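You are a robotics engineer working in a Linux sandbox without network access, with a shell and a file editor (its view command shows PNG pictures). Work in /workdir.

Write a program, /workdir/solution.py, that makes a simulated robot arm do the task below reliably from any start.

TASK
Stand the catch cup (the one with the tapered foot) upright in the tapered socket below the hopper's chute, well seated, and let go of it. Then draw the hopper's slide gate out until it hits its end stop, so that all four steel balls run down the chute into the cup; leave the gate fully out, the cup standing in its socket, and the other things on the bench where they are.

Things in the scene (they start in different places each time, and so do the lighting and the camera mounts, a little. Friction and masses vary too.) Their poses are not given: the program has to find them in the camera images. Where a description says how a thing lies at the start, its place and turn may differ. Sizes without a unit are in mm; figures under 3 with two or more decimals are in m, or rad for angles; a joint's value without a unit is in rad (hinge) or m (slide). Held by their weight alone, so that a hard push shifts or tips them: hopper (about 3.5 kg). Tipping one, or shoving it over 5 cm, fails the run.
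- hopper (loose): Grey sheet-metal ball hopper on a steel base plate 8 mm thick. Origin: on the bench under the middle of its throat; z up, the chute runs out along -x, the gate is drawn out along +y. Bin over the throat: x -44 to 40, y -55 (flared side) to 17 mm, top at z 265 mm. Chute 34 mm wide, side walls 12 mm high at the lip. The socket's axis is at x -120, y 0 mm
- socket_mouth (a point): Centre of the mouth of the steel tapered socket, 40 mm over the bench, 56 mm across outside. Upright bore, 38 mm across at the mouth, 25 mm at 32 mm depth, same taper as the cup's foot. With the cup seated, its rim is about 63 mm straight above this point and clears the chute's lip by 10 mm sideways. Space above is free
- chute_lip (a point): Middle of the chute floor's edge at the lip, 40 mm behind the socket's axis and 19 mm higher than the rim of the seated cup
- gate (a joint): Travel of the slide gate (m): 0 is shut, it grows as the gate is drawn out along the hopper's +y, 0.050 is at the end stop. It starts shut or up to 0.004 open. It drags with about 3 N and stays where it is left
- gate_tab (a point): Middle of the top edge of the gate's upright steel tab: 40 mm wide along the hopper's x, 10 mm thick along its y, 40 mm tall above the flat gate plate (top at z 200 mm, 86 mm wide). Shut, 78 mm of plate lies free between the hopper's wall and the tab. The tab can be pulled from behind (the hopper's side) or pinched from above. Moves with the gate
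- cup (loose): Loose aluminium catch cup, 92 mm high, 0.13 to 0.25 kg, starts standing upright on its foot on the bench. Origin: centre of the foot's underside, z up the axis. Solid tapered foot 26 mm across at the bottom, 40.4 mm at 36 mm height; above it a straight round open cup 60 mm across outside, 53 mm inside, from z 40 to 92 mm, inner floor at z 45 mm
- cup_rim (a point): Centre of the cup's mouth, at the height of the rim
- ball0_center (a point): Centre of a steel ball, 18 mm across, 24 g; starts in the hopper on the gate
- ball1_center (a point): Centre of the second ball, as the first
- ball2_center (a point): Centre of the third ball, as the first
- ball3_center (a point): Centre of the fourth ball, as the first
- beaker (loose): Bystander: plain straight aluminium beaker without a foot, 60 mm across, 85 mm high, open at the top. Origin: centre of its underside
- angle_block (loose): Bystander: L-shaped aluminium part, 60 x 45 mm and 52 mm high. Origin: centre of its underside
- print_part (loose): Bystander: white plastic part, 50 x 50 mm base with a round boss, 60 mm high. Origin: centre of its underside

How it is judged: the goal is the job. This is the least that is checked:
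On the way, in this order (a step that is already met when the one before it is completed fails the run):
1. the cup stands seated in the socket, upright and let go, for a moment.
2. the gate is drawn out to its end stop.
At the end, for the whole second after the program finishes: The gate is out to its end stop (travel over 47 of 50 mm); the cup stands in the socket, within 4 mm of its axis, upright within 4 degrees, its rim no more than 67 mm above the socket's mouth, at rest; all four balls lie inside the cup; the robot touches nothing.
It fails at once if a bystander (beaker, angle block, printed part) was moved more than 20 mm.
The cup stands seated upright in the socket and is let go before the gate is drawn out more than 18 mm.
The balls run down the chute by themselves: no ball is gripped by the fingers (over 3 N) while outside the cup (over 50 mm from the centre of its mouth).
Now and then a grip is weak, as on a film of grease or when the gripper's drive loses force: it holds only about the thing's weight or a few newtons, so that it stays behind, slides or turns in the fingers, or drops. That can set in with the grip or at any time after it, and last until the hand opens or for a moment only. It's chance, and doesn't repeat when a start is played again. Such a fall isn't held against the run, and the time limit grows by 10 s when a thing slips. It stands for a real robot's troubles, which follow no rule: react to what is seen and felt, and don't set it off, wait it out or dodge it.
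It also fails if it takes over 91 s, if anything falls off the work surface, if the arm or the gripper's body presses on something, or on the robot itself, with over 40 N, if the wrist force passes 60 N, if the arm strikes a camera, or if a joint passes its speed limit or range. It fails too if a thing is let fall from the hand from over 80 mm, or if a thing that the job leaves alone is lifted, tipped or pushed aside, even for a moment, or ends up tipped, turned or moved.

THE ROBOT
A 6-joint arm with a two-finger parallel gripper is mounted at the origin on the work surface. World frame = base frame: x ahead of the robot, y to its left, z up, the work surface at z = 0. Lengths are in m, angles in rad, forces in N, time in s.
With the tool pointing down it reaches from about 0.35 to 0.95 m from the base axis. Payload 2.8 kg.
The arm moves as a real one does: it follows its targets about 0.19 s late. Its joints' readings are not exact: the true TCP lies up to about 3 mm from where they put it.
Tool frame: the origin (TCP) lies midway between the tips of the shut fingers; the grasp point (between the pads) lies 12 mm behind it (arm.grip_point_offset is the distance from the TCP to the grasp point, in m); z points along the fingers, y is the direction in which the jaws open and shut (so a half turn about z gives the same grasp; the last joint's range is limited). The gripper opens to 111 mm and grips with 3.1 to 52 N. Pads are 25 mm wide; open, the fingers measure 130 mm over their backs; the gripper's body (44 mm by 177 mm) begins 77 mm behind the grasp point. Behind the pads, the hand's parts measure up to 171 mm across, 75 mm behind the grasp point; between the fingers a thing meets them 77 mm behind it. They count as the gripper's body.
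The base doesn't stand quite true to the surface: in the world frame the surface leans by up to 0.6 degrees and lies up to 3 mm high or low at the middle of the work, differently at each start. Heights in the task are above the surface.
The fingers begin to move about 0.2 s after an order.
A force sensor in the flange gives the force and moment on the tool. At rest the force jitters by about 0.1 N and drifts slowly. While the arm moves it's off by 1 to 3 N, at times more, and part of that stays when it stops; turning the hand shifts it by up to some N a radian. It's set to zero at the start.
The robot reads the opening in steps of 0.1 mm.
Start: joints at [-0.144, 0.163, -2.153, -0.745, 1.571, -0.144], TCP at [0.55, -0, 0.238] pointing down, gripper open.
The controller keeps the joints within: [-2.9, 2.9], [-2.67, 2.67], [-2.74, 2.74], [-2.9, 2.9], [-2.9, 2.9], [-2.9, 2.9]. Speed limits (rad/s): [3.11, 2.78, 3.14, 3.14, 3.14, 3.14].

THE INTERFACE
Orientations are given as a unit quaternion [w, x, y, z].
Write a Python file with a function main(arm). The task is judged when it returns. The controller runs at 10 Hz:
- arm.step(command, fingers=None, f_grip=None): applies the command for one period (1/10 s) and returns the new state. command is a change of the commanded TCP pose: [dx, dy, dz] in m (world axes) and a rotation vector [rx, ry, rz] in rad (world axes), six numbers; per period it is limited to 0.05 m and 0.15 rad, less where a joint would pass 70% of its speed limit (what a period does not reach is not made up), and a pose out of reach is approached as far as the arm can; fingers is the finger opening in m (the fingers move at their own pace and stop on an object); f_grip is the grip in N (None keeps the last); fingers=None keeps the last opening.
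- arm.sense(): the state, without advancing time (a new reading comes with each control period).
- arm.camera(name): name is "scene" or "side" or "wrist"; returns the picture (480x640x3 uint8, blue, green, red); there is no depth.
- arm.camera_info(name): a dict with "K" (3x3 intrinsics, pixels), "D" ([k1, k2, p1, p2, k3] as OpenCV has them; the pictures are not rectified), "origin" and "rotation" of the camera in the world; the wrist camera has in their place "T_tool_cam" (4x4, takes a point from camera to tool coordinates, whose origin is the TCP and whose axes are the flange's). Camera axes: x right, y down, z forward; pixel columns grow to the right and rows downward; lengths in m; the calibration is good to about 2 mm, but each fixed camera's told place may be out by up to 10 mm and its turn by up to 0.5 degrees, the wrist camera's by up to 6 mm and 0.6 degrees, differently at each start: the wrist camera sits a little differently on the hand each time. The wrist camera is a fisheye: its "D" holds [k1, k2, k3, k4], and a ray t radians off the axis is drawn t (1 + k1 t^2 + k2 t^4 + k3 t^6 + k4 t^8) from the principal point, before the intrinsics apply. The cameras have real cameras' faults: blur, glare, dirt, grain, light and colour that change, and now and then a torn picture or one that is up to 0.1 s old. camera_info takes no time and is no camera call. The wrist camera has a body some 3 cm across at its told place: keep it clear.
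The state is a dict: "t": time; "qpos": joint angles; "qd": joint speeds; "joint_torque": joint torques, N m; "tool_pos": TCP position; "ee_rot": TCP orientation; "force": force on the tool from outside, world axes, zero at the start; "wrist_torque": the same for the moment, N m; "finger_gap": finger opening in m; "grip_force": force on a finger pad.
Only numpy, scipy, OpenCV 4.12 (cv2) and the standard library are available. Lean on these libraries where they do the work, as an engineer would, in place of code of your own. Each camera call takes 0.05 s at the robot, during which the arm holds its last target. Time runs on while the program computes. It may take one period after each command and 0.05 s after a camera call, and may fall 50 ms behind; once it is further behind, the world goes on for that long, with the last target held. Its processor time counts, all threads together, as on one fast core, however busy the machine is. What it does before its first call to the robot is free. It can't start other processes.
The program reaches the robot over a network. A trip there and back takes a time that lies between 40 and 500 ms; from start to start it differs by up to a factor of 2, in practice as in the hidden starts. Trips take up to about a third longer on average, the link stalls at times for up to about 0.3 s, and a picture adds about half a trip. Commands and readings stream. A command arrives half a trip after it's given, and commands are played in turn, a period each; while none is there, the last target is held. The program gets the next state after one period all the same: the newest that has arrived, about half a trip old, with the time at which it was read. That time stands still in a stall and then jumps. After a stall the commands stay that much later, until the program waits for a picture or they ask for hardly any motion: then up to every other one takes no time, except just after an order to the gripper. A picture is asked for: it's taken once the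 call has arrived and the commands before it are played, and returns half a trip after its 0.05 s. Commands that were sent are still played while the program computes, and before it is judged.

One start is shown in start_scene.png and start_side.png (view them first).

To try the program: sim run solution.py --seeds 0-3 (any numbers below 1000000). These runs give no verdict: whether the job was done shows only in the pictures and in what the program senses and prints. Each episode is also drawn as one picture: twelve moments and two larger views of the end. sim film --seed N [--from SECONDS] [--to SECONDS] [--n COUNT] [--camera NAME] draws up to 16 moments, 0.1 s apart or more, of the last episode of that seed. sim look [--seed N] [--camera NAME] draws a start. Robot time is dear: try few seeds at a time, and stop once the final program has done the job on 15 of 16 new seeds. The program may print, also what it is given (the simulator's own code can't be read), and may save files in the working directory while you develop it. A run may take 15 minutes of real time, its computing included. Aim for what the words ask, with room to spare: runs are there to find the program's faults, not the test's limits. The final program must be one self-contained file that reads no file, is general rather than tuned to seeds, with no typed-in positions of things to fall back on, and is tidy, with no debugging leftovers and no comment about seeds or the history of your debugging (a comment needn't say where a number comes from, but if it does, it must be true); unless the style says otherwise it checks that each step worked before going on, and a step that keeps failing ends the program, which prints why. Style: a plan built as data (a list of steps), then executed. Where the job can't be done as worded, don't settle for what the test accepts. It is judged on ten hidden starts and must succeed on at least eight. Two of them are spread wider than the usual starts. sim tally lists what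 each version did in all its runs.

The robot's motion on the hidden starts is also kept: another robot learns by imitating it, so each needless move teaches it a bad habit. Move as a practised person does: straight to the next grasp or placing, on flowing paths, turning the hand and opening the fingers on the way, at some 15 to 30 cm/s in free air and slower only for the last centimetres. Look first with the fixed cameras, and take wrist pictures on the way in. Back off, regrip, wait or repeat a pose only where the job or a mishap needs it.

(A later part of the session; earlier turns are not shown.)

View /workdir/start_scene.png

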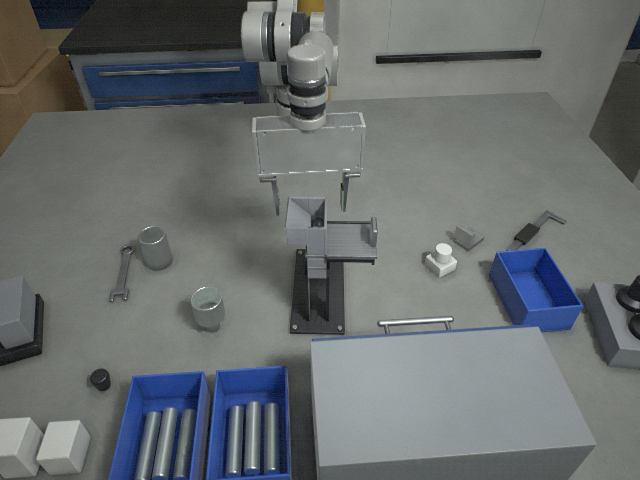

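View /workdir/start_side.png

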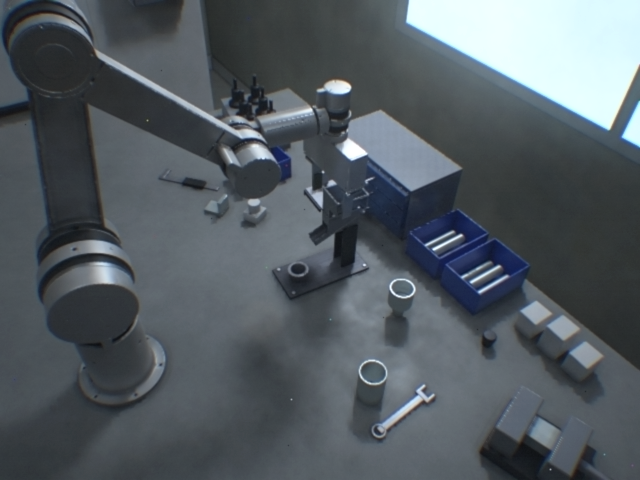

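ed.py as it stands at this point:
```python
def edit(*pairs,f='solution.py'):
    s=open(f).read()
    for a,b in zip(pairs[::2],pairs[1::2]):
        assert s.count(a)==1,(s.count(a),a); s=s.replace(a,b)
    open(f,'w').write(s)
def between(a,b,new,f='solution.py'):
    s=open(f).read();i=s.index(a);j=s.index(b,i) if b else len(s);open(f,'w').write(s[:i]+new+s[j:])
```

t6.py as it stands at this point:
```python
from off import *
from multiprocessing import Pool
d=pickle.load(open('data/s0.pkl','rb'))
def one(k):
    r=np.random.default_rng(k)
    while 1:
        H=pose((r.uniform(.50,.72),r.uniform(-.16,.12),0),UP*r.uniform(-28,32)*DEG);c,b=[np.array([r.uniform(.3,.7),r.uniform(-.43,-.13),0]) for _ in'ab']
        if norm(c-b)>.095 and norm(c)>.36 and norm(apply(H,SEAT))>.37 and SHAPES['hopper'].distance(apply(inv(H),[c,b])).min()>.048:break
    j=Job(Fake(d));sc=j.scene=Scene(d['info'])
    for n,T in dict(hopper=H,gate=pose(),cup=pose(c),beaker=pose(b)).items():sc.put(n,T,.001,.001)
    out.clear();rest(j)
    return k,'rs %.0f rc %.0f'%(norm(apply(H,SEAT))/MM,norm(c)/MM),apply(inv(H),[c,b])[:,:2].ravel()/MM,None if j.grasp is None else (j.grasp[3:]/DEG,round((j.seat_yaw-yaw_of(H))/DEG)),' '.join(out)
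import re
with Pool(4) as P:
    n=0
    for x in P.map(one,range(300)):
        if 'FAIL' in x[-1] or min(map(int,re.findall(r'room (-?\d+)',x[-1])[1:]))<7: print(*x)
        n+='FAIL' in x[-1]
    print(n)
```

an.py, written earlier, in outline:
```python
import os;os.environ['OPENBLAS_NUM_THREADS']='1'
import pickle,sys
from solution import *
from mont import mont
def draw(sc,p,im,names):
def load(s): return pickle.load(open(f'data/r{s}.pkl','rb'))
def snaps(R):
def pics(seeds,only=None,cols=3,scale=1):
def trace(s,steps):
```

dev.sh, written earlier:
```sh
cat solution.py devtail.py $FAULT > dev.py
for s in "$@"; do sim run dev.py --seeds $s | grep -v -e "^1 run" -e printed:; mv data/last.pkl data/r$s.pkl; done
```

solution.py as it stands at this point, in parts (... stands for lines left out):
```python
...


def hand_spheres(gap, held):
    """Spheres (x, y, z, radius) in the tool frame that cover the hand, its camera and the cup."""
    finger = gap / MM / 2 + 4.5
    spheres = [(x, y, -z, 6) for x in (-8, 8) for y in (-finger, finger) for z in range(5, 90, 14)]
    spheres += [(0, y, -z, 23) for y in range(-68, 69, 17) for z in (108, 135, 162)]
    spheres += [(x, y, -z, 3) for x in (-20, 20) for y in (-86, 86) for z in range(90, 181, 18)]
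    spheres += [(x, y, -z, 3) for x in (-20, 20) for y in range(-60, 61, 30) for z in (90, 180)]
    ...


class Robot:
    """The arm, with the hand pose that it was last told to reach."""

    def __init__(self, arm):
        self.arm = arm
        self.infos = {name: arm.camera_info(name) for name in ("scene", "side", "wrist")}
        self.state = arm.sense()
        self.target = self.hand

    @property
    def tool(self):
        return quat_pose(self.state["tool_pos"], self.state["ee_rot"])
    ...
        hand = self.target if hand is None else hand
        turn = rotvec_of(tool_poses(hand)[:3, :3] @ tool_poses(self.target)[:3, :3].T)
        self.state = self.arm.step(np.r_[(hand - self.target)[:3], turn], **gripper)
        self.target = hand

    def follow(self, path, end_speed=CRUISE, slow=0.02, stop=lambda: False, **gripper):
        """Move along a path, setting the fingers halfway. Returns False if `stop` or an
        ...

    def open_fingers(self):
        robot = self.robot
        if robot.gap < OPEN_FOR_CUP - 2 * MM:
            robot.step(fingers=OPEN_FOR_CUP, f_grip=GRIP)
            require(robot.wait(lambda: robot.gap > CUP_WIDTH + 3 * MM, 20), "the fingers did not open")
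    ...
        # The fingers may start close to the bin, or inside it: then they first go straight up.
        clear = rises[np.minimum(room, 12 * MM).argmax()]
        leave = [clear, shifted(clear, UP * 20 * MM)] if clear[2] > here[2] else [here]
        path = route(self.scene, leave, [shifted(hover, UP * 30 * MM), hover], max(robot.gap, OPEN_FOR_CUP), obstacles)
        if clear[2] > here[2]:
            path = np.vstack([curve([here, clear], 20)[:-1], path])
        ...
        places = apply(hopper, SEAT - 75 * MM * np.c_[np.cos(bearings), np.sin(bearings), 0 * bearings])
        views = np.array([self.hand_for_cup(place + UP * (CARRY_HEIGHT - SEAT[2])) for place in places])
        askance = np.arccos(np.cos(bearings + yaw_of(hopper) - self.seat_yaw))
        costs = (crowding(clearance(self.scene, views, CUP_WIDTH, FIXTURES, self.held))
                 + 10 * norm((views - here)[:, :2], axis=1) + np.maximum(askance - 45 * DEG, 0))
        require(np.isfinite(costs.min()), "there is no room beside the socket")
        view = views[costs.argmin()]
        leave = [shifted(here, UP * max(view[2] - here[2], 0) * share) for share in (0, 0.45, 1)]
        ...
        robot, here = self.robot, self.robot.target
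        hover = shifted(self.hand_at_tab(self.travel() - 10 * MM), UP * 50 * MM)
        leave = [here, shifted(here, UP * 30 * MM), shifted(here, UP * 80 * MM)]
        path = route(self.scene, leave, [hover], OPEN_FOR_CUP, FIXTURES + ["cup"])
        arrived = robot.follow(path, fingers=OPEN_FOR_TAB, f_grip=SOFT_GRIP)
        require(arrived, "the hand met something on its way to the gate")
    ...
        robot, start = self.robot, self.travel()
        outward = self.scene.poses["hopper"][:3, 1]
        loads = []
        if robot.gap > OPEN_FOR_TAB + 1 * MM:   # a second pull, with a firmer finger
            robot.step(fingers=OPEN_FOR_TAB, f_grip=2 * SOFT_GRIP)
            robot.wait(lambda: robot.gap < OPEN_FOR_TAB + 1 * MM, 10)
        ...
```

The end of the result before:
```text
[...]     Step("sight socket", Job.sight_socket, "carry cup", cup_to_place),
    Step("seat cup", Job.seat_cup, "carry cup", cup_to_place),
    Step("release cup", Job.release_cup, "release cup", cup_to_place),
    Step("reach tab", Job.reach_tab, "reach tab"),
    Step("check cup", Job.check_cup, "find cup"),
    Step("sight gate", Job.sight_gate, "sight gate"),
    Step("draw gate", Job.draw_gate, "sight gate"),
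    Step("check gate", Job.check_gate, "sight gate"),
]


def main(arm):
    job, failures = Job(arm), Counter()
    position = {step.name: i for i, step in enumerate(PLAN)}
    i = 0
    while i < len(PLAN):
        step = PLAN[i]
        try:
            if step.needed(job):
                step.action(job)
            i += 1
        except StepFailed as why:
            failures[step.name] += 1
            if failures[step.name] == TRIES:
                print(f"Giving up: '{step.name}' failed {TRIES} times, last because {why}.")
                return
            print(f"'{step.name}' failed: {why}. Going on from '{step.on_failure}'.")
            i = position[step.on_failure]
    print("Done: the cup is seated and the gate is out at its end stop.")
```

```bash
cd /workdir; python3 - <<'E'
from ed import *
edit("        self.target = self.hand\n","        self.target = self.hand\n        self.opening = self.gap\n","        self.target = hand\n",'        self.target, self.opening = hand, gripper.get("fingers", self.opening)\n',
"with the hand pose that it was last told","with the hand pose and the opening that it was last told",
"if robot.gap < OPEN_FOR_CUP - 2 * MM:","if robot.opening != OPEN_FOR_CUP:","if robot.gap > OPEN_FOR_TAB + 1 * MM:   #","if robot.opening != OPEN_FOR_TAB:   #",
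'''that cover the hand, its camera and the cup."""
    finger = gap / MM / 2 + 4.5
    spheres = [(x, y, -z, 6) for x in (-8, 8) for y in (-finger, finger)''','''that cover the hand, its camera and the cup.
    `gap` is the finger opening, or several if it changes on the way."""
    fingers = np.atleast_1d(gap) / MM / 2 + 4.5
    spheres = [(x, y, -z, 6) for x in (-8, 8) for y in (*-fingers, *fingers)''',
"max(robot.gap, OPEN_FOR_CUP)","(robot.gap, OPEN_FOR_CUP)","[hover], OPEN_FOR_CUP,","[hover], (OPEN_FOR_CUP, OPEN_FOR_TAB),",
'''        costs = (crowding(clearance(self.scene, views, CUP_WIDTH, FIXTURES, self.held))
                 + 10 * norm((views - here)[:, :2], axis=1) + np.maximum(askance - 45 * DEG, 0))
''','''        costs = 10 * norm((views - here)[:, :2], axis=1) + np.maximum(askance - 45 * DEG, 0)
        # Close to the robot's base, a hand that is tilted less reaches more of these places.
        views, costs = np.vstack([views, views - (0, 0, 0, 0, 6 * DEG)]), np.r_[costs, costs + 0.3]
        costs += crowding(clearance(self.scene, views, CUP_WIDTH, FIXTURES, self.held))
''')
E
python3 t6.py; python3 off.py | cut -c1-170|sed -n '1p;3p;6p;19p;20p'; bash dev.sh 100 101 102 103 104 105 | grep -v -e survey -e check_cup -e grip_cup -e drawn -e "end t"; python3 -c "
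from an import *
audit(range(100,106))"
```

View /workdir/z2.png

```text
0 rs 410 rc 630 [ -46. -340.  138. -193.] (array([0., 0.]), -161) [0.02s room 12 len 390/353] [0.00s room 25 len 275/275] [0.02s room -4 len 285/256]
5 rs 561 rc 586 [-287. -466. -242. -362.] (array([ 0., 16.]), -3) [0.00s room 25 len 459/450] [0.07s room 25 len 454/428] [0.01s room 3 len 276/254]
7 rs 527 rc 517 [-372. -330. -154. -496.] (array([10., 16.]), -9) [0.00s room 25 len 400/392] [0.01s room 23 len 350/347] [0.01s room 6 len 281/254]
8 rs 473 rc 638 [  87. -275.  -50. -428.] (array([-10.,  16.]), -1) [0.00s room 12 len 259/242] [0.04s room 20 len 300/288] [0.01s room 2 len 280/254]
9 rs 601 rc 642 [-200. -264. -399.  -41.] (array([ 0., 16.]), 2) [0.00s room 25 len 439/430] [0.00s room 25 len 213/213] [0.01s room 4 len 280/254]
11 rs 411 rc 496 [-266. -331.   87. -405.] (array([0., 0.]), 32) [0.02s room 17 len 515/482] [0.00s room 23 len 288/288] [0.01s room 5 len 283/256]
12 rs 462 rc 494 [ -53. -465.  -61. -367.] (array([30., 16.]), -3) [0.00s room 17 len 418/402] [0.25s room 11 len 672/529] [0.01s room 0 len 280/254]
13 rs 579 rc 574 [-439. -354. -126. -300.] (array([10., 16.]), -11) [0.00s room 25 len 455/446] [0.00s room 25 len 406/406] [0.01s room 6 len 281/254]
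14 rs 573 rc 686 [ -81. -164. -193.  -98.] (array([10., 16.]), -4) [0.00s room 22 len 291/282] [0.03s room 21 len 198/182] [0.01s room 5 len 281/254]
15 rs 397 rc 476 [ -82. -366.  207. -404.] (array([0., 5.]), 165) [0.01s room 17 len 373/352] [0.19s room 24 len 542/443] [0.01s room -4 len 283/256]
18 rs 475 rc 361 [-215. -226.   -7. -284.] (array([90., 24.]), 1) [0.00s room 17 len 319/302] [0.22s room 23 len 509/305] [0.01s room 1 len 279/253]
19 rs 491 rc 467 [-176. -481.   54. -290.] (array([ 0., 16.]), 2) [0.01s room 17 len 450/435] [0.08s room 20 len 436/409] [0.01s room 1 len 280/254]
20 rs 450 rc 595 [  48. -277.  -87. -428.] (array([ 0., 10.]), 21) [0.03s room 17 len 396/350] [0.18s room 22 len 475/397] [0.01s room 5 len 279/255]
21 rs 556 rc 413 [-388. -158.  -59. -308.] (array([50., 24.]), 5) [0.01s room 22 len 347/338] [0.01s room 23 len 240/236] [0.01s room 6 len 279/253]
24 rs 458 rc 566 [ -94. -205.  -58. -115.] (array([30., 10.]), 24) [0.04s room 17 len 360/310] [0.02s room 21 len 144/140] [0.01s room 5 len 281/255]
25 rs 414 rc 707 [  37. -346. -108. -297.] (array([0., 5.]), 32) [0.02s room 17 len 426/389] [0.00s room 19 len 326/326] [0.01s room 5 len 282/255]
26 rs 424 rc 600 [  64. -318.  222. -213.] (array([0., 5.]), 27) [0.03s room 17 len 413/369] [0.08s room 21 len 474/443] [0.01s room 2 len 280/255]
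27 rs 542 rc 455 [-182. -153.   90. -345.] (array([ 0., 10.]), 21) [0.00s room 23 len 233/225] [0.00s room 23 len 91/91] [0.01s room 5 len 279/255]
28 rs 576 rc 520 [-511. -363. -322. -164.] (array([10., 16.]), -8) [0.01s room 25 len 498/490] [0.06s room 21 len 480/461] [0.01s room 5 len 281/254]
29 rs 392 rc 564 [-125. -367. -219. -282.] (array([0., 5.]), -173) [0.02s room 17 len 483/447] [0.00s room 25 len 292/292] [0.02s room -3 len 287/256]
30 rs 441 rc 571 [  46. -149.  200. -234.] (array([20., 10.]), 22) [0.07s room 17 len 364/254] [0.24s room 17 len 422/288] [0.01s room 5 len 279/255]
31 rs 605 rc 539 [-223.  -39. -433. -185.] (array([10., 16.]), -2) [0.01s room 25 len 270/262] [0.00s room 25 len 36/36] [0.01s room -0 len 275/254]
32 rs 416 rc 484 [ -85. -233.  166. -125.] (array([0., 0.]), -165) [0.04s room 12 len 357/300] [0.00s room 22 len 162/162] [0.02s room -3 len 289/256]
33 rs 512 rc 574 [-238. -300. -286. -209.] (array([-10.,  16.]), -13) [0.01s room 22 len 465/457] [0.01s room 22 len 256/255] [0.01s room 1 len 277/254]
34 rs 400 rc 629 [ 144. -345.  169. -217.] (array([0., 5.]), 173) [0.00s room 13 len 343/326] [0.24s room 21 len 617/497] [0.02s room 2 len 290/256]
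36 rs 439 rc 707 [  79. -210.    7. -283.] (array([10., 10.]), 19) [0.09s room 0 len 428/371] [0.02s room 23 len 263/258] [0.01s room 4 len 281/255]
38 rs 491 rc 540 [-262. -366.  -19. -191.] (array([ 0., 16.]), -1) [0.01s room 13 len 493/478] [0.00s room 25 len 318/318] [0.01s room 4 len 280/254]
42 rs 567 rc 705 [-229. -298.  -47. -159.] (array([10., 16.]), -14) [0.00s room 25 len 428/419] [0.00s room 25 len 264/264] [0.01s room 6 len 281/254]
43 rs 440 rc 701 [ 126. -118. -142. -306.] (array([-30., -16.]), -139) [0.02s room 17 len 314/263] [0.00s room 22 len 245/245] [0.02s room -2 len 299/254]
44 rs 456 rc 748 [  54. -349.   72. -195.] (array([10., 10.]), 21) [0.02s room 7 len 405/368] [0.00s room 24 len 338/338] [0.01s room 6 len 281/255]
45 rs 519 rc 579 [-106. -112.  -88. -212.] (array([ 0., 24.]), -12) [0.01s room 22 len 229/213] [0.00s room 24 len 89/89] [0.01s room 4 len 280/253]
46 rs 558 rc 710 [ -94. -247. -166. -364.] (array([10., 16.]), -7) [0.00s room 25 len 330/321] [0.00s room 25 len 209/209] [0.01s room 5 len 281/254]
47 rs 546 rc 369 [-321. -191. -234. -421.] (array([90., 24.]), 10) [0.00s room 25 len 283/275] [0.02s room 23 len 208/204] [0.01s room 4 len 279/253]
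48 rs 508 rc 530 [-142. -517.  -23. -393.] (array([-10.,  16.]), 5) [0.00s room 10 len 493/479] [0.02s room 22 len 446/442] [0.01s room -0 len 280/254]
49 rs 461 rc 597 [ -12. -241. -258. -224.] (array([-10.,  16.]), -6) [0.04s room 12 len 344/282] [0.01s room 23 len 201/198] [0.01s room 3 len 280/254]
50 rs 557 rc 777 [ -21. -432. -155. -472.] (array([ 0., 16.]), -5) [0.00s room 25 len 413/404] [0.00s room 25 len 409/409] [0.01s room 2 len 276/254]
51 rs 543 rc 691 [  -1. -151. -304. -155.] (array([30., 24.]), 8) [0.02s room 22 len 275/253] [0.00s room 25 len 177/177] [0.01s room 5 len 279/253]
52 rs 516 rc 402 [-347. -247.   35. -314.] (array([50., 24.]), 7) [0.01s room 24 len 389/376] [0.04s room 22 len 276/262] [0.01s room 1 len 275/253]
53 rs 388 rc 782 [ 231. -411.   95. -214.] (array([0., 5.]), 168) [0.01s room 12 len 462/447] [0.25s room 19 len 769/601] [0.01s room -4 len 282/256]
54 rs 440 rc 667 [ 137. -365.   23. -224.] (array([ 0., 10.]), 23) [0.02s room 17 len 472/436] [0.25s room 17 len 581/517] [0.01s room 5 len 279/255]
55 rs 579 rc 483 [-187. -428.   -1. -313.] (array([-10.,  16.]), 5) [0.00s room 25 len 352/343] [0.01s room 22 len 378/376] [0.01s room -0 len 280/254]
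56 rs 463 rc 401 [-206. -308.  159. -391.] (array([60., 16.]), 2) [0.00s room 7 len 392/376] [0.04s room 20 len 266/246] [0.01s room 1 len 280/254]
58 rs 466 rc 422 [-119. -298. -107. -462.] (array([60., 16.]), 3) [0.01s room 17 len 313/289] [0.24s room 21 len 445/362] [0.01s room 0 len 280/254]
60 rs 600 rc 712 [ -87. -392. -166. -174.] (array([-10.,  16.]), -1) [0.00s room 25 len 450/441] [0.06s room 25 len 373/350] [0.01s room 2 len 280/254]
61 rs 466 rc 656 [ -74. -348.   74. -207.] (array([10., 16.]), -2) [0.02s room 17 len 377/343] [0.00s room 25 len 277/277] [0.01s room -0 len 275/254]
62 rs 521 rc 471 [-295. -186.  -71. -320.] (array([10., 16.]), -9) [0.00s room 24 len 292/283] [0.01s room 22 len 186/185] [0.01s room 6 len 281/254]
63 rs 530 rc 624 [  20. -502. -122. -491.] (array([-10.,  16.]), 6) [0.00s room 13 len 400/391] [0.00s room 23 len 458/458] [0.01s room -1 len 280/254]
64 rs 599 rc 461 [-191. -259. -292. -263.] (array([ 0., 10.]), 24) [0.00s room 24 len 249/241] [0.00s room 24 len 197/197] [0.01s room 5 len 280/255]
65 rs 391 rc 418 [-106. -143.   59. -327.] (array([-110.,    5.]), -164) [0.06s room 17 len 355/272] [0.00s room 22 len 71/71] [0.02s room -3 len 289/256]
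67 rs 489 rc 488 [-178. -117. -129. -207.] (array([ 0., 16.]), -3) [0.01s room 11 len 313/305] [0.00s room 25 len 57/57] [0.01s room 3 len 276/254]
68 rs 492 rc 567 [-101. -198. -129. -451.] (array([10., 16.]), -2) [0.01s room 13 len 236/209] [0.00s room 25 len 131/131] [0.01s room -0 len 275/254]
69 rs 395 rc 610 [ -47. -314. -354. -424.] (array([0., 5.]), -171) [0.00s room 17 len 284/267] [0.00s room 25 len 250/250] [0.03s room -2 len 302/256]
70 rs 469 rc 717 [ 139. -232.  -37. -421.] (array([-10.,  16.]), -1) [0.03s room 17 len 348/299] [0.05s room 22 len 326/303] [0.01s room 2 len 280/254]
72 rs 500 rc 543 [-159. -149. -275.  -55.] (array([10., 16.]), -8) [0.01s room 15 len 242/230] [0.00s room 24 len 97/97] [0.01s room 5 len 281/254]
73 rs 494 rc 784 [ 143. -265. -269. -157.] (array([-10.,  16.]), 2) [0.06s room 14 len 489/424] [0.04s room 24 len 335/325] [0.01s room 1 len 280/254]
74 rs 581 rc 625 [-180. -212. -273. -364.] (array([10., 16.]), -3) [0.00s room 25 len 295/286] [0.00s room 25 len 159/159] [0.01s room -0 len 275/254]
76 rs 568 rc 715 [-204. -489. -332. -311.] (array([10., 16.]), -3) [0.01s room 25 len 433/425] [0.00s room 25 len 437/437] [0.01s room -0 len 275/254]
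77 rs 557 rc 548 [-157. -375. -168. -229.] (array([-10.,  16.]), 3) [0.00s room 25 len 381/373] [0.06s room 23 len 355/322] [0.01s room 1 len 280/254]
78 rs 481 rc 710 [  20. -416.  -86. -408.] (array([ 0., 16.]), -3) [0.00s room 17 len 384/368] [0.00s room 23 len 369/369] [0.01s room 3 len 276/254]
81 rs 603 rc 377 [-357.   55. -350. -151.] (array([80., 24.]), 3) [0.00s room 24 len 287/278] [0.00s room 25 len 172/172] [0.01s room 6 len 280/253]
83 rs 476 rc 560 [-120. -190.  -46. -250.] (array([10., 16.]), 2) [0.03s room 17 len 359/311] [0.00s room 25 len 119/119] [0.01s room 1 len 276/254]
84 rs 549 rc 747 [-140. -432. -160. -294.] (array([10., 16.]), -7) [0.00s room 25 len 403/395] [0.06s room 25 len 407/380] [0.01s room 5 len 281/254]
85 rs 391 rc 518 [ -18. -138.  109. -332.] (array([40.,  5.]), -170) [0.08s room 17 len 365/239] [0.08s room 20 len 235/121] [0.02s room -3 len 288/256]
86 rs 602 rc 704 [-256. -304. -165. -161.] (array([10., 16.]), -14) [0.00s room 25 len 398/390] [0.02s room 22 len 282/276] [0.01s room 6 len 281/254]
89 rs 512 rc 408 [-395. -224.  -36. -252.] (array([50., 24.]), 4) [0.00s room 16 len 384/375] [0.04s room 21 len 291/285] [0.01s room 6 len 280/253]
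90 rs 463 rc 517 [-128. -245. -245. -238.] (array([ 0., 16.]), -3) [0.02s room 7 len 320/280] [0.00s room 21 len 171/171] [0.01s room 3 len 276/254]
92 rs 528 rc 603 [-163. -302.   45. -277.] (array([ 0., 16.]), 7) [0.00s room 25 len 458/449] [0.00s room 25 len 249/249] [0.01s room 2 len 280/254]
93 rs 597 rc 527 [-241. -225. -393. -133.] (array([ 0., 16.]), 0) [0.00s room 25 len 278/269] [0.00s room 25 len 185/185] [0.01s room 4 len 280/254]
95 rs 464 rc 457 [-199. -261.  -51. -378.] (array([20., 16.]), 15) [0.01s room 17 len 322/298] [0.01s room 21 len 206/202] [0.01s room 5 len 280/254]
96 rs 542 rc 565 [-191. -301. -124. -439.] (array([ 0., 16.]), -5) [0.00s room 25 len 308/299] [0.00s room 25 len 248/248] [0.01s room 2 len 276/254]
97 rs 531 rc 787 [  24. -339.  -71. -378.] (array([ 0., 16.]), -3) [0.04s room 24 len 436/420] [0.00s room 25 len 347/347] [0.01s room 3 len 276/254]
98 rs 397 rc 557 [-122. -355.  -94. -240.] (array([0., 5.]), -166) [0.05s room 12 len 532/489] [0.05s room 23 len 304/279] [0.02s room -3 len 289/256]
99 rs 492 rc 731 [  66. -247. -100. -338.] (array([ 0., 16.]), -3) [0.05s room 15 len 382/325] [0.01s room 25 len 272/270] [0.01s room 3 len 276/254]
100 rs 589 rc 774 [ 100. -364.  -60. -319.] (array([-10.,  16.]), 7) [0.00s room 25 len 401/393] [0.00s room 25 len 395/395] [0.01s room -1 len 280/254]
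101 rs 485 rc 662 [ 126. -317.   45. -539.] (array([-10.,  16.]), 5) [0.00s room 17 len 306/289] [0.02s room 21 len 348/345] [0.01s room 0 len 280/254]
102 rs 528 rc 474 [-169. -497.   78. -379.] (array([-10.,  16.]), 3) [0.00s room 12 len 411/402] [0.07s room 21 len 460/433] [0.01s room 0 len 280/254]
103 rs 399 rc 492 [ -85. -396.  -94. -498.] (array([20.,  5.]), 166) [0.01s room 17 len 413/385] [0.24s room 19 len 574/472] [0.01s room -4 len 282/256]
104 rs 572 rc 473 [-232. -426.  -17. -256.] (array([-10.,  16.]), 5) [0.00s room 24 len 400/392] [0.02s room 21 len 381/378] [0.01s room -0 len 280/254]
107 rs 524 rc 658 [ -58. -254. -322. -267.] (array([ 0., 16.]), -2) [0.01s room 25 len 323/310] [0.00s room 24 len 232/232] [0.01s room 4 len 281/254]
109 rs 507 rc 500 [-274. -257. -366. -369.] (array([10., 16.]), -7) [0.00s room 14 len 307/299] [0.01s room 21 len 228/228] [0.01s room 5 len 281/254]
110 rs 591 rc 616 [-284. -278. -152. -366.] (array([10., 16.]), -5) [0.00s room 25 len 388/379] [0.00s room 25 len 251/251] [0.01s room 5 len 281/254]
111 rs 601 rc 486 [-232. -197. -307. -312.] (array([-10.,  16.]), 6) [0.00s room 25 len 278/270] [0.00s room 25 len 156/156] [0.01s room -1 len 280/254]
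113 rs 410 rc 618 [  85. -155.  228.  -93.] (array([0., 0.]), 29) [0.19s room 8 len 400/315] [0.09s room 16 len 332/258] [0.01s room -3 len 281/256]
115 rs 535 rc 761 [ -62. -435. -327. -226.] (array([ 0., 16.]), -5) [0.00s room 25 len 462/453] [0.00s room 25 len 398/398] [0.01s room 2 len 276/254]
117 rs 482 rc 727 [  37. -231. -289.  -29.] (array([ 0., 16.]), -5) [0.24s room 21 len 525/369] [0.01s room 23 len 258/255] [0.01s room 2 len 276/254]
121 rs 541 rc 589 [-164. -124. -101. -197.] (array([10., 16.]), -11) [0.01s room 21 len 291/278] [0.00s room 25 len 89/89] [0.01s room 6 len 281/254]
122 rs 571 rc 425 [-290. -100. -170. -104.] (array([60., 16.]), 5) [0.00s room 25 len 279/271] [0.00s room 23 len 126/126] [0.01s room 3 len 280/254]
125 rs 568 rc 546 [-284. -402.  -61. -178.] (array([ 0., 16.]), 5) [0.00s room 25 len 460/452] [0.00s room 25 len 366/366] [0.01s room 3 len 280/254]
126 rs 421 rc 796 [ 376. -376.  -29. -329.] (array([-10.,  16.]), -26) [0.00s room 13 len 462/447] FAIL there is no clear path
127 rs 565 rc 568 [-238. -221.  -67. -325.] (array([ 0., 16.]), -7) [0.00s room 25 len 359/351] [0.00s room 25 len 191/191] [0.01s room 1 len 276/254]
128 rs 526 rc 615 [-170. -384. -106. -130.] (array([ 0., 16.]), 2) [0.00s room 25 len 440/431] [0.02s room 23 len 337/331] [0.01s room 4 len 280/254]
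129 rs 476 rc 403 [-153. -271. -192. -380.] (array([80., 16.]), 1) [0.00s room 17 len 290/274] [0.04s room 21 len 225/196] [0.01s room 2 len 280/254]
131 rs 523 rc 542 [-310. -393.   40. -174.] (array([ 0., 16.]), -4) [0.00s room 25 len 470/462] [0.01s room 22 len 368/367] [0.01s room 2 len 276/254]
133 rs 595 rc 587 [-157. -253. -299. -201.] (array([ 0., 16.]), 6) [0.00s room 25 len 286/277] [0.00s room 25 len 201/201] [0.01s room 3 len 280/254]
134 rs 594 rc 700 [-127. -311. -109. -178.] (array([ 0., 16.]), -5) [0.00s room 25 len 374/365] [0.05s room 25 len 281/262] [0.01s room 2 len 276/254]
135 rs 530 rc 784 [ -57. -286. -255.   40.] (array([10., 16.]), -16) [0.21s room 24 len 521/409] [0.00s room 25 len 279/279] [0.01s room 6 len 281/254]
136 rs 461 rc 637 [-132. -242. -240.  -91.] (array([10., 16.]), -1) [0.16s room 21 len 497/403] [0.01s room 23 len 197/194] [0.01s room 6 len 281/254]
137 rs 580 rc 437 [-325. -122. -433. -343.] (array([30., 10.]), 23) [0.00s room 22 len 284/276] [0.00s room 22 len 163/163] [0.01s room 5 len 281/255]
138 rs 509 rc 697 [  26. -235. -118. -285.] (array([ 0., 16.]), -6) [0.05s room 18 len 275/244] [0.01s room 22 len 251/250] [0.01s room 2 len 276/254]
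140 rs 531 rc 462 [-315. -190. -195. -263.] (array([10., 16.]), -4) [0.00s room 22 len 325/316] [0.01s room 22 len 202/200] [0.01s room 5 len 281/254]
< truncated lines 101-163 >
...n 128/128] [0.01s room 5 len 280/254]
229 rs 625 rc 478 [-399.  -55. -277.   49.] (array([10., 16.]), -8) [0.00s room 25 len 412/404] [0.00s room 25 len 209/209] [0.01s room 5 len 281/254]
230 rs 401 rc 763 [  42. -351.   97. -181.] (array([0., 5.]), -177) [0.01s room 12 len 394/378] [0.00s room 25 len 321/321] [0.03s room -0 len 301/256]
231 rs 436 rc 498 [  18. -280.   -8. -482.] (array([-10.,  16.]), -23) [0.01s room 17 len 277/252] [0.23s room 15 len 453/385] [0.01s room 6 len 279/255]
232 rs 509 rc 691 [ -92. -225. -303.  -80.] (array([10., 16.]), -16) [0.04s room 14 len 392/355] [0.00s room 25 len 210/210] [0.01s room 6 len 281/254]
233 rs 412 rc 613 [ 100. -377.  222. -373.] (array([0., 0.]), 31) [0.02s room 17 len 461/425] [0.07s room 21 len 522/503] [0.01s room -3 len 281/256]
234 rs 559 rc 504 [-205. -290.  -44. -151.] (array([-10.,  16.]), 1) [0.00s room 25 len 338/329] [0.00s room 25 len 239/239] [0.01s room 1 len 280/254]
237 rs 442 rc 813 [ 104. -362. -255. -241.] (array([10., 10.]), 24) [0.03s room 17 len 517/477] [0.00s room 25 len 379/379] [0.01s room 5 len 281/255]
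238 rs 458 rc 577 [-100. -385.  130. -233.] (array([10., 10.]), 22) [0.02s room 12 len 425/389] [0.00s room 23 len 311/311] [0.01s room 3 len 281/255]
239 rs 405 rc 757 [  39. -528. -234. -359.] (array([0., 0.]), 31) [0.00s room 17 len 467/452] [0.03s room 13 len 509/503] [0.01s room 5 len 283/256]
240 rs 544 rc 542 [-145. -157. -262. -272.] (array([-10.,  16.]), 4) [0.00s room 25 len 318/309] [0.00s room 25 len 107/107] [0.01s room 0 len 280/254]
242 rs 409 rc 413 [-154. -311.  -73. -408.] (array([0., 0.]), 33) [0.01s room 17 len 370/338] [0.07s room 21 len 406/365] [0.01s room 2 len 282/256]
243 rs 494 rc 752 [ -96. -423. -305. -304.] (array([10., 16.]), -12) [0.01s room 14 len 416/397] [0.00s room 25 len 364/364] [0.01s room 6 len 281/254]
244 rs 402 rc 665 [  84. -312. -171. -292.] (array([0., 5.]), -162) [0.03s room 17 len 435/392] [0.00s room 25 len 314/314] [0.02s room -4 len 290/256]
245 rs 478 rc 448 [-135. -327.  -33. -169.] (array([ 0., 10.]), 21) [0.00s room 17 len 401/385] [0.02s room 22 len 260/254] [0.01s room 5 len 279/255]
246 rs 511 rc 523 [-273. -374. -183. -308.] (array([ 0., 16.]), 6) [0.00s room 20 len 501/493] [0.06s room 23 len 358/330] [0.01s room 3 len 280/254]
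247 rs 549 rc 610 [-184. -327. -278. -288.] (array([10., 16.]), 2) [0.00s room 25 len 332/324] [0.00s room 25 len 274/274] [0.01s room 1 len 276/254]
249 rs 486 rc 600 [-111. -158. -234.  -97.] (array([10., 16.]), -9) [0.13s room 18 len 402/319] [0.00s room 25 len 104/104] [0.01s room 6 len 281/254]
250 rs 441 rc 576 [  36. -471.  241. -339.] (array([ 0., 10.]), 23) [0.02s room 7 len 510/477] [0.17s room 21 len 617/564] [0.01s room 5 len 280/255]
251 rs 519 rc 513 [ -80. -370.  -95. -502.] (array([-10.,  16.]), 5) [0.00s room 13 len 328/311] [0.02s room 23 len 309/304] [0.01s room -0 len 280/254]
253 rs 451 rc 721 [ 197. -399.  125. -219.] (array([ 0., 10.]), 23) [0.02s room 7 len 488/454] [0.23s room 18 len 679/584] [0.01s room 5 len 279/255]
254 rs 486 rc 451 [-287. -166. -146. -111.] (array([20., 16.]), 3) [0.00s room 12 len 364/347] [0.03s room 21 len 179/164] [0.01s room 6 len 281/254]
255 rs 568 rc 589 [-210. -166. -224. -307.] (array([10., 16.]), -9) [0.00s room 25 len 285/277] [0.00s room 25 len 131/131] [0.01s room 6 len 281/254]
257 rs 549 rc 691 [  -8. -222. -244. -188.] (array([ 0., 16.]), -5) [0.01s room 25 len 242/228] [0.00s room 25 len 236/236] [0.01s room 2 len 276/254]
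260 rs 544 rc 658 [ -40. -218. -168. -416.] (array([ 0., 16.]), -2) [0.01s room 25 len 248/234] [0.00s room 25 len 212/212] [0.01s room 4 len 281/254]
262 rs 578 rc 640 [-133. -127. -475. -146.] (array([10., 16.]), -15) [0.00s room 25 len 223/216] [0.00s room 25 len 103/103] [0.01s room 6 len 281/254]
264 rs 591 rc 516 [-540. -313. -289. -314.] (array([10., 16.]), -12) [0.00s room 25 len 486/478] [0.00s room 25 len 450/450] [0.01s room 6 len 281/254]
265 rs 485 rc 689 [  76. -214.  -59. -316.] (array([-10.,  16.]), 6) [0.07s room 17 len 445/362] [0.04s room 24 len 254/240] [0.01s room -0 len 280/254]
266 rs 565 rc 654 [-161. -375.  -12. -240.] (array([ 0., 16.]), 1) [0.00s room 25 len 432/424] [0.00s room 25 len 322/322] [0.01s room 4 len 280/254]
269 rs 506 rc 784 [  60. -457. -228. -220.] (array([ 0., 16.]), 1) [0.05s room 14 len 445/432] [0.00s room 25 len 433/433] [0.01s room 4 len 280/254]
270 rs 471 rc 564 [-186. -461. -221. -277.] (array([ 0., 16.]), -1) [0.01s room 17 len 462/444] [0.01s room 20 len 396/391] [0.01s room 4 len 280/254]
271 rs 557 rc 546 [-333. -406. -225. -385.] (array([10., 16.]), 2) [0.00s room 25 len 425/417] [0.00s room 25 len 388/388] [0.01s room 1 len 276/254]
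272 rs 485 rc 678 [ -77. -288.   32. -276.] (array([10., 16.]), -1) [0.04s room 17 len 430/394] [0.00s room 25 len 237/237] [0.01s room 0 len 275/254]
273 rs 486 rc 700 [ -31. -285. -225. -194.] (array([10., 16.]), -13) [0.01s room 12 len 310/273] [0.00s room 23 len 253/253] [0.01s room 6 len 281/254]
274 rs 602 rc 695 [ -69. -163. -154. -320.] (array([ 0., 16.]), 0) [0.00s room 25 len 310/301] [0.00s room 25 len 152/152] [0.01s room 4 len 280/254]
275 rs 452 rc 563 [ -88. -255.   43. -115.] (array([10., 10.]), 19) [0.15s room 17 len 485/394] [0.00s room 25 len 183/183] [0.01s room 1 len 281/255]
276 rs 576 rc 749 [   3. -247. -224. -194.] (array([-10.,  16.]), 0) [0.02s room 25 len 432/416] [0.00s room 25 len 262/262] [0.01s room 2 len 280/254]
277 rs 501 rc 404 [-292. -168.  -78. -299.] (array([60., 24.]), 2) [0.01s room 12 len 367/358] [0.02s room 20 len 173/169] [0.01s room 4 len 279/253]
278 rs 600 rc 465 [-388. -187. -307. -276.] (array([20., 16.]), 0) [0.00s room 25 len 289/280] [0.00s room 25 len 252/252] [0.01s room 6 len 281/254]
279 rs 395 rc 604 [ 124. -171.  281. -158.] (array([0., 5.]), 167) [0.05s room 13 len 363/322] [0.20s room 21 len 499/348] [0.01s room -0 len 290/256]
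280 rs 606 rc 634 [-175. -177. -353. -278.] (array([10., 16.]), -8) [0.00s room 25 len 230/222] [0.00s room 25 len 124/124] [0.01s room 5 len 281/254]
281 rs 497 rc 588 [  -1. -430.   43. -266.] (array([-10.,  16.]), 4) [0.00s room 17 len 382/366] [0.01s room 21 len 375/375] [0.01s room 0 len 280/254]
283 rs 549 rc 386 [-362. -175. -205.  -93.] (array([60., 24.]), 11) [0.01s room 21 len 369/363] [0.13s room 20 len 356/230] [0.01s room 4 len 279/253]
284 rs 516 rc 671 [  62. -344.   71. -247.] (array([30., 16.]), 9) [0.00s room 14 len 317/300] [0.01s room 22 len 338/337] [0.01s room 1 len 280/254]
289 rs 578 rc 413 [-295.  -83. -146. -284.] (array([70., 24.]), 0) [0.00s room 25 len 266/258] [0.01s room 25 len 121/121] [0.01s room 2 len 279/253]
290 rs 476 rc 438 [-213. -185.  -39. -295.] (array([30., 16.]), 17) [0.13s room 16 len 417/345] [0.01s room 21 len 134/134] [0.01s room 1 len 280/254]
292 rs 546 rc 730 [-129. -371. -318. -174.] (array([10., 16.]), -6) [0.01s room 25 len 392/384] [0.00s room 25 len 321/321] [0.01s room 5 len 281/254]
293 rs 543 rc 423 [-214. -271.   92. -449.] (array([60., 16.]), 10) [0.01s room 24 len 253/245] [0.02s room 21 len 214/212] [0.01s room 1 len 280/254]
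294 rs 525 rc 541 [-266. -275. -137. -170.] (array([10., 16.]), 0) [0.00s room 25 len 375/367] [0.00s room 25 len 240/240] [0.01s room 1 len 275/254]
296 rs 529 rc 466 [-230. -334. -156. -213.] (array([ 0., 16.]), 1) [0.01s room 23 len 386/378] [0.12s room 23 len 383/279] [0.01s room 1 len 280/254]
297 rs 403 rc 573 [ -40. -316. -188. -113.] (array([0., 0.]), 30) [0.06s room 14 len 495/438] [0.07s room 19 len 425/399] [0.01s room -1 len 282/256]
298 rs 494 rc 723 [  62. -280.  -65. -428.] (array([ 0., 16.]), 1) [0.07s room 7 len 367/317] [0.00s room 23 len 289/289] [0.01s room 4 len 280/254]
2
0 0.67 [ 466. -344.] [ 574. -300.] [ 0. 10.] 14 [0.03s room 15 len 431/388] [0.00s room 20 len 262/262] [0.01s room 2 len 282/256]
2 0.67 [ 611. -200.] [ 497. -313.] [50. 24.] 1 [0.11s room 12 len 403/258] [0.01s room 18 len 162/161] [0.01s room 2 len 279/253]
5 0.66 [ 566. -248.] [ 428. -306.] [10. 10.] 23 [0.03s room 14 len 344/296] [0.02s room 18 len 283/279] [0.01s room 1 len 281/255]
18 0.64 [ 378. -188.] [ 609. -254.] [20.  5.] 32 [0.02s room 16 len 344/300] [0.01s room 19 len 93/91] [0.01s room -0 len 282/256]
19 0.79 [ 628. -340.] [ 470. -294.] [10. 16.] -1 [0.21s room 19 len 442/368] [0.08s room 24 len 307/254] [0.01s room 6 len 281/254]
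seed 100: ran (19.31 s, 0.92 s of it while the program computed)
  peaks (forces smoothed over 0.04 s; joint_speed as a share of its limit): {'wrist_N': 13.31, 'joint_speed': 0.5}
    3.0 reach_cup [ 0. 16.] 0
    3.4 sight_cup qd 0.020 hop [643.4  31.5  -0.2] [-0.1  0.2  4.8] gate 3.0 cup [ 668.6 -226.4    0.7] 0
    7.0 sight_socket qd 0.041 hop [640.7  31.2   0. ] [-0.3  0.2  4.6] gate 3.1 cup [474.3 -35.4  59. ] 1 held [-21.6  -0.8  55.4] [15.6  0.4]
    9.8 seat_cup 
    12.3 sight_gate qd 0.008 hop [642.8  31.4  -1.6] [-0.2  0.1  4.7] gate 2.7
    15.8 check_gate qd 0.026 hop [642.6  32.3  -1.8] [-0.1 -0.1  4.9] gate 49.9
    Done: the cup is seated and the gate is out at its end stop.
seed 101: ran (20.97 s, 0.88 s of it while the program computed)
  peaks (forces smoothed over 0.04 s; joint_speed as a share of its limit): {'wrist_N': 16.92, 'joint_speed': 0.44}
    4.0 reach_cup [10. 10.] 30
    4.5 sight_cup qd 0.012 hop [556.   35.7   0.4] [-0.2 -0.2  8.3] gate 2.6 cup [ 537.2 -412.4   -1. ] 0
    8.6 sight_socket qd 0.016 hop [555.5  38.3  -1.4] [-0.2 -0.3  8.3] gate 2.7 cup [449.1 -56.1  63.3] 0 held [-11.   -0.5  53.4] [10.2  0.1]
    11.1 seat_cup 
    14.0 sight_gate qd 0.005 hop [556.5  37.   -0.7] [-0.2 -0.3  7.8] gate 2.6
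    17.4 check_gate qd 0.022 hop [556.   35.5  -0.9] [-0.2 -0.3  7.7] gate 49.6
    Done: the cup is seated and the gate is out at its end stop.
seed 102: ran (20.58 s, 0.91 s of it while the program computed)
  peaks (forces smoothed over 0.04 s; joint_speed as a share of its limit): {'wrist_N': 7.73, 'joint_speed': 0.42}
    3.3 reach_cup [10. 16.] 10
    3.7 sight_cup qd 0.028 hop [644.3 -44.7  -3.1] [ 0.2  0.  19.1] gate 0.8 cup [ 434.9 -295.4   -4.6] 0
    7.2 sight_socket qd 0.029 hop [644.2 -41.3  -2.1] [ 0.3  0.1 19.3] gate 0.6 cup [ 481.2 -143.    54.1] 0 held [-20.7   0.8  56.6] [15.7 -0.1]
    10.6 seat_cup 
    13.4 sight_gate qd 0.008 hop [646.7 -41.5  -3.5] [ 0.5 -0.1 19. ] gate 0.6
    17.0 check_gate qd 0.023 hop [646.5 -42.6  -3.4] [ 0.6 -0.2 18.8] gate 49.3
    Done: the cup is seated and the gate is out at its end stop.
seed 103: ran (17.86 s, 0.92 s of it while the program computed)
  peaks (forces smoothed over 0.04 s; joint_speed as a share of its limit): {'wrist_N': 18.72, 'joint_speed': 0.49}
    3.0 reach_cup [40. 16.] 20
    3.5 sight_cup qd 0.040 hop [629.4  -6.8  -1.6] [-0.   0.1 17.3] gate 2.3 cup [ 424.  -131.2   -2.4] 0
    6.9 sight_socket qd 0.008 hop [631.3  -8.5  -2.5] [-0.1 -0.1 17.2] gate 2.4 cup [466.  -96.9  57.9] 1 held [-17.1   0.   55.9] [15.3  0.3]
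    9.7 seat_cup 
    'reach tab' failed: the hand met something on its way to the gate. Going on from 'reach tab'.
    13.5 sight_gate qd 0.003 hop [631.3  -8.5  -2.5] [-0.1 -0.1 17.2] gate 2.4
    'sight gate' failed: the wrist camera does not show the hopper where it should be. Going on from 'sight gate'.
    13.7 sight_gate qd 0.007 hop [631.3  -8.5  -2.5] [-0.1 -0.1 17.2] gate 2.4
    'sight gate' failed: the wrist camera does not show the hopper where it should be. Going on from 'sight gate'.
    14.0 sight_gate qd 0.002 hop [631.3  -8.5  -2.5] [-0.1 -0.1 17.2] gate 2.4
    'sight gate' failed: the wrist camera does not show the hopper where it should be. Going on from 'sight gate'.
    14.3 sight_gate qd 0.001 hop [631.3  -8.5  -2.5] [-0.1 -0.1 17.2] gate 2.4
    Giving up: 'sight gate' failed 4 times, last because the wrist camera does not show the hopper where it should be.
seed 104: ran (20.07 s, 0.9 s of it while the program computed)
  peaks (forces smoothed over 0.04 s; joint_speed as a share of its limit): {'wrist_N': 7.79, 'joint_speed': 0.49}
    3.7 reach_cup [-10.  16.] -10
    4.2 sight_cup qd 0.046 hop [608.3  -5.6  -1.1] [-0.2  0.3 -9.8] gate 1.3 cup [ 409.8 -305.7   -4.2] 0
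    7.8 sight_socket qd 0.015 hop [608.7  -4.5  -1.8] [-0.3  0.3 -9.8] gate 1.3 cup [476.5 -59.4  62.2] 0 held [-19.   -0.1  51.9] [16.1 -0.2]
    10.1 seat_cup 
    12.9 sight_gate qd 0.008 hop [609.2  -5.4  -2.3] [-0.1  0.1 -9.6] gate 1.1
    16.5 check_gate qd 0.019 hop [609.6  -6.2  -2.8] [ 0.1 -0.1 -9.5] gate 49.8
    Done: the cup is seated and the gate is out at its end stop.
seed 105: ran (22.93 s, 1.2 s of it while the program computed)
  peaks (forces smoothed over 0.04 s; joint_speed as a share of its limit): {'wrist_N': 34.14, 'joint_speed': 0.2}
    3.2 reach_cup [ 0. 16.] 0
    3.7 sight_cup qd 0.018 hop [622.2  80.5   3. ] [-0.   0.1  5.5] gate 2.4 cup [ 628.9 -335.    -0.6] 0
    7.7 sight_socket qd 0.028 hop [620.7  83.9   2. ] [-0.   0.1  5.6] gate 2.4 cup [469.3   0.1  72.1] 1 held [-19.8  -0.1  45.1] [16.4  0. ]
    9.4 seat_cup 
    'seat cup' failed: the cup stopped short of its seat. Going on from 'carry cup'.
    'carry cup' failed: the cup met something on its way to the socket. Going on from 'put cup back'.
    'put cup back' failed: the cup cannot be put back. Going on from 'put cup back'.
    14.9 find_cup qd 0.013 hop [620.7  83.9   2. ] [-0.   0.1  5.6] gate 2.4 cup [ 630.  -334.5   -3. ] 0
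    15.7 reach_cup [ 0. 16.] 0
    16.1 sight_cup qd 0.025 hop [620.7  83.9   2. ] [-0.   0.1  5.6] gate 2.4 cup [ 629.9 -335.    -1.6] 1
    20.1 sight_socket qd 0.016 hop [620.7  83.9   2. ] [-0.   0.1  5.6] gate 2.4 cup [489.2  -1.4  65. ] 0 held [-18.4  -0.3  51.9] [15.9 -0.1]
    'sight socket' failed: the wrist camera does not show the hopper where it should be. Going on from 'carry cup'.
    20.7 sight_socket qd 0.021 hop [620.7  83.9   1.9] [-0.   0.1  5.6] gate 2.4 cup [489.1  -1.   64.5] 0 held [-18.4  -0.3  51.8] [15.9 -0.1]
    'sight socket' failed: the wrist camera does not show the hopper where it should be. Going on from 'carry cup'.
    21.1 sight_socket qd 0.011 hop [620.7  83.9   1.9] [-0.   0.1  5.6] gate 2.4 cup [489.5  -0.8  65. ] 0 held [-18.4  -0.3  51.8] [15.9 -0.1]
    'sight socket' failed: the wrist camera does not show the hopper where it should be. Going on from 'carry cup'.
    21.5 sight_socket qd 0.014 hop [620.7  83.9   1.9] [-0.   0.1  5.6] gate 2.4 cup [489.7  -1.1  65.3] 0 held [-18.4  -0.3  51.8] [16.  -0.1]
    Giving up: 'sight socket' failed 4 times, last because the wrist camera does not show the hopper where it should be.
100 rim-mouth [ 0.   0.2 61.2] lean 0.4 pad max 2.8 drag 1.7 gap max 40.1 seat F [ 3.1  3.8 13.9]
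101 rim-mouth [ 0.6 -0.3 63.1] lean 0.6 pad max 3.1 drag 1.7 gap max 42.7 seat F [12.6  5.4 12.9]
102 rim-mouth [-0.2 -0.4 61.9] lean 0.4 pad max 3.1 drag 1.7 gap max 42.9 seat F [3.2 4.7 3.5]
104 rim-mouth [-0.6 -0.1 60.7] lean 0.6 pad max 3.1 drag 1.7 gap max 42.8 seat F [6.3 3.6 4. ]
```

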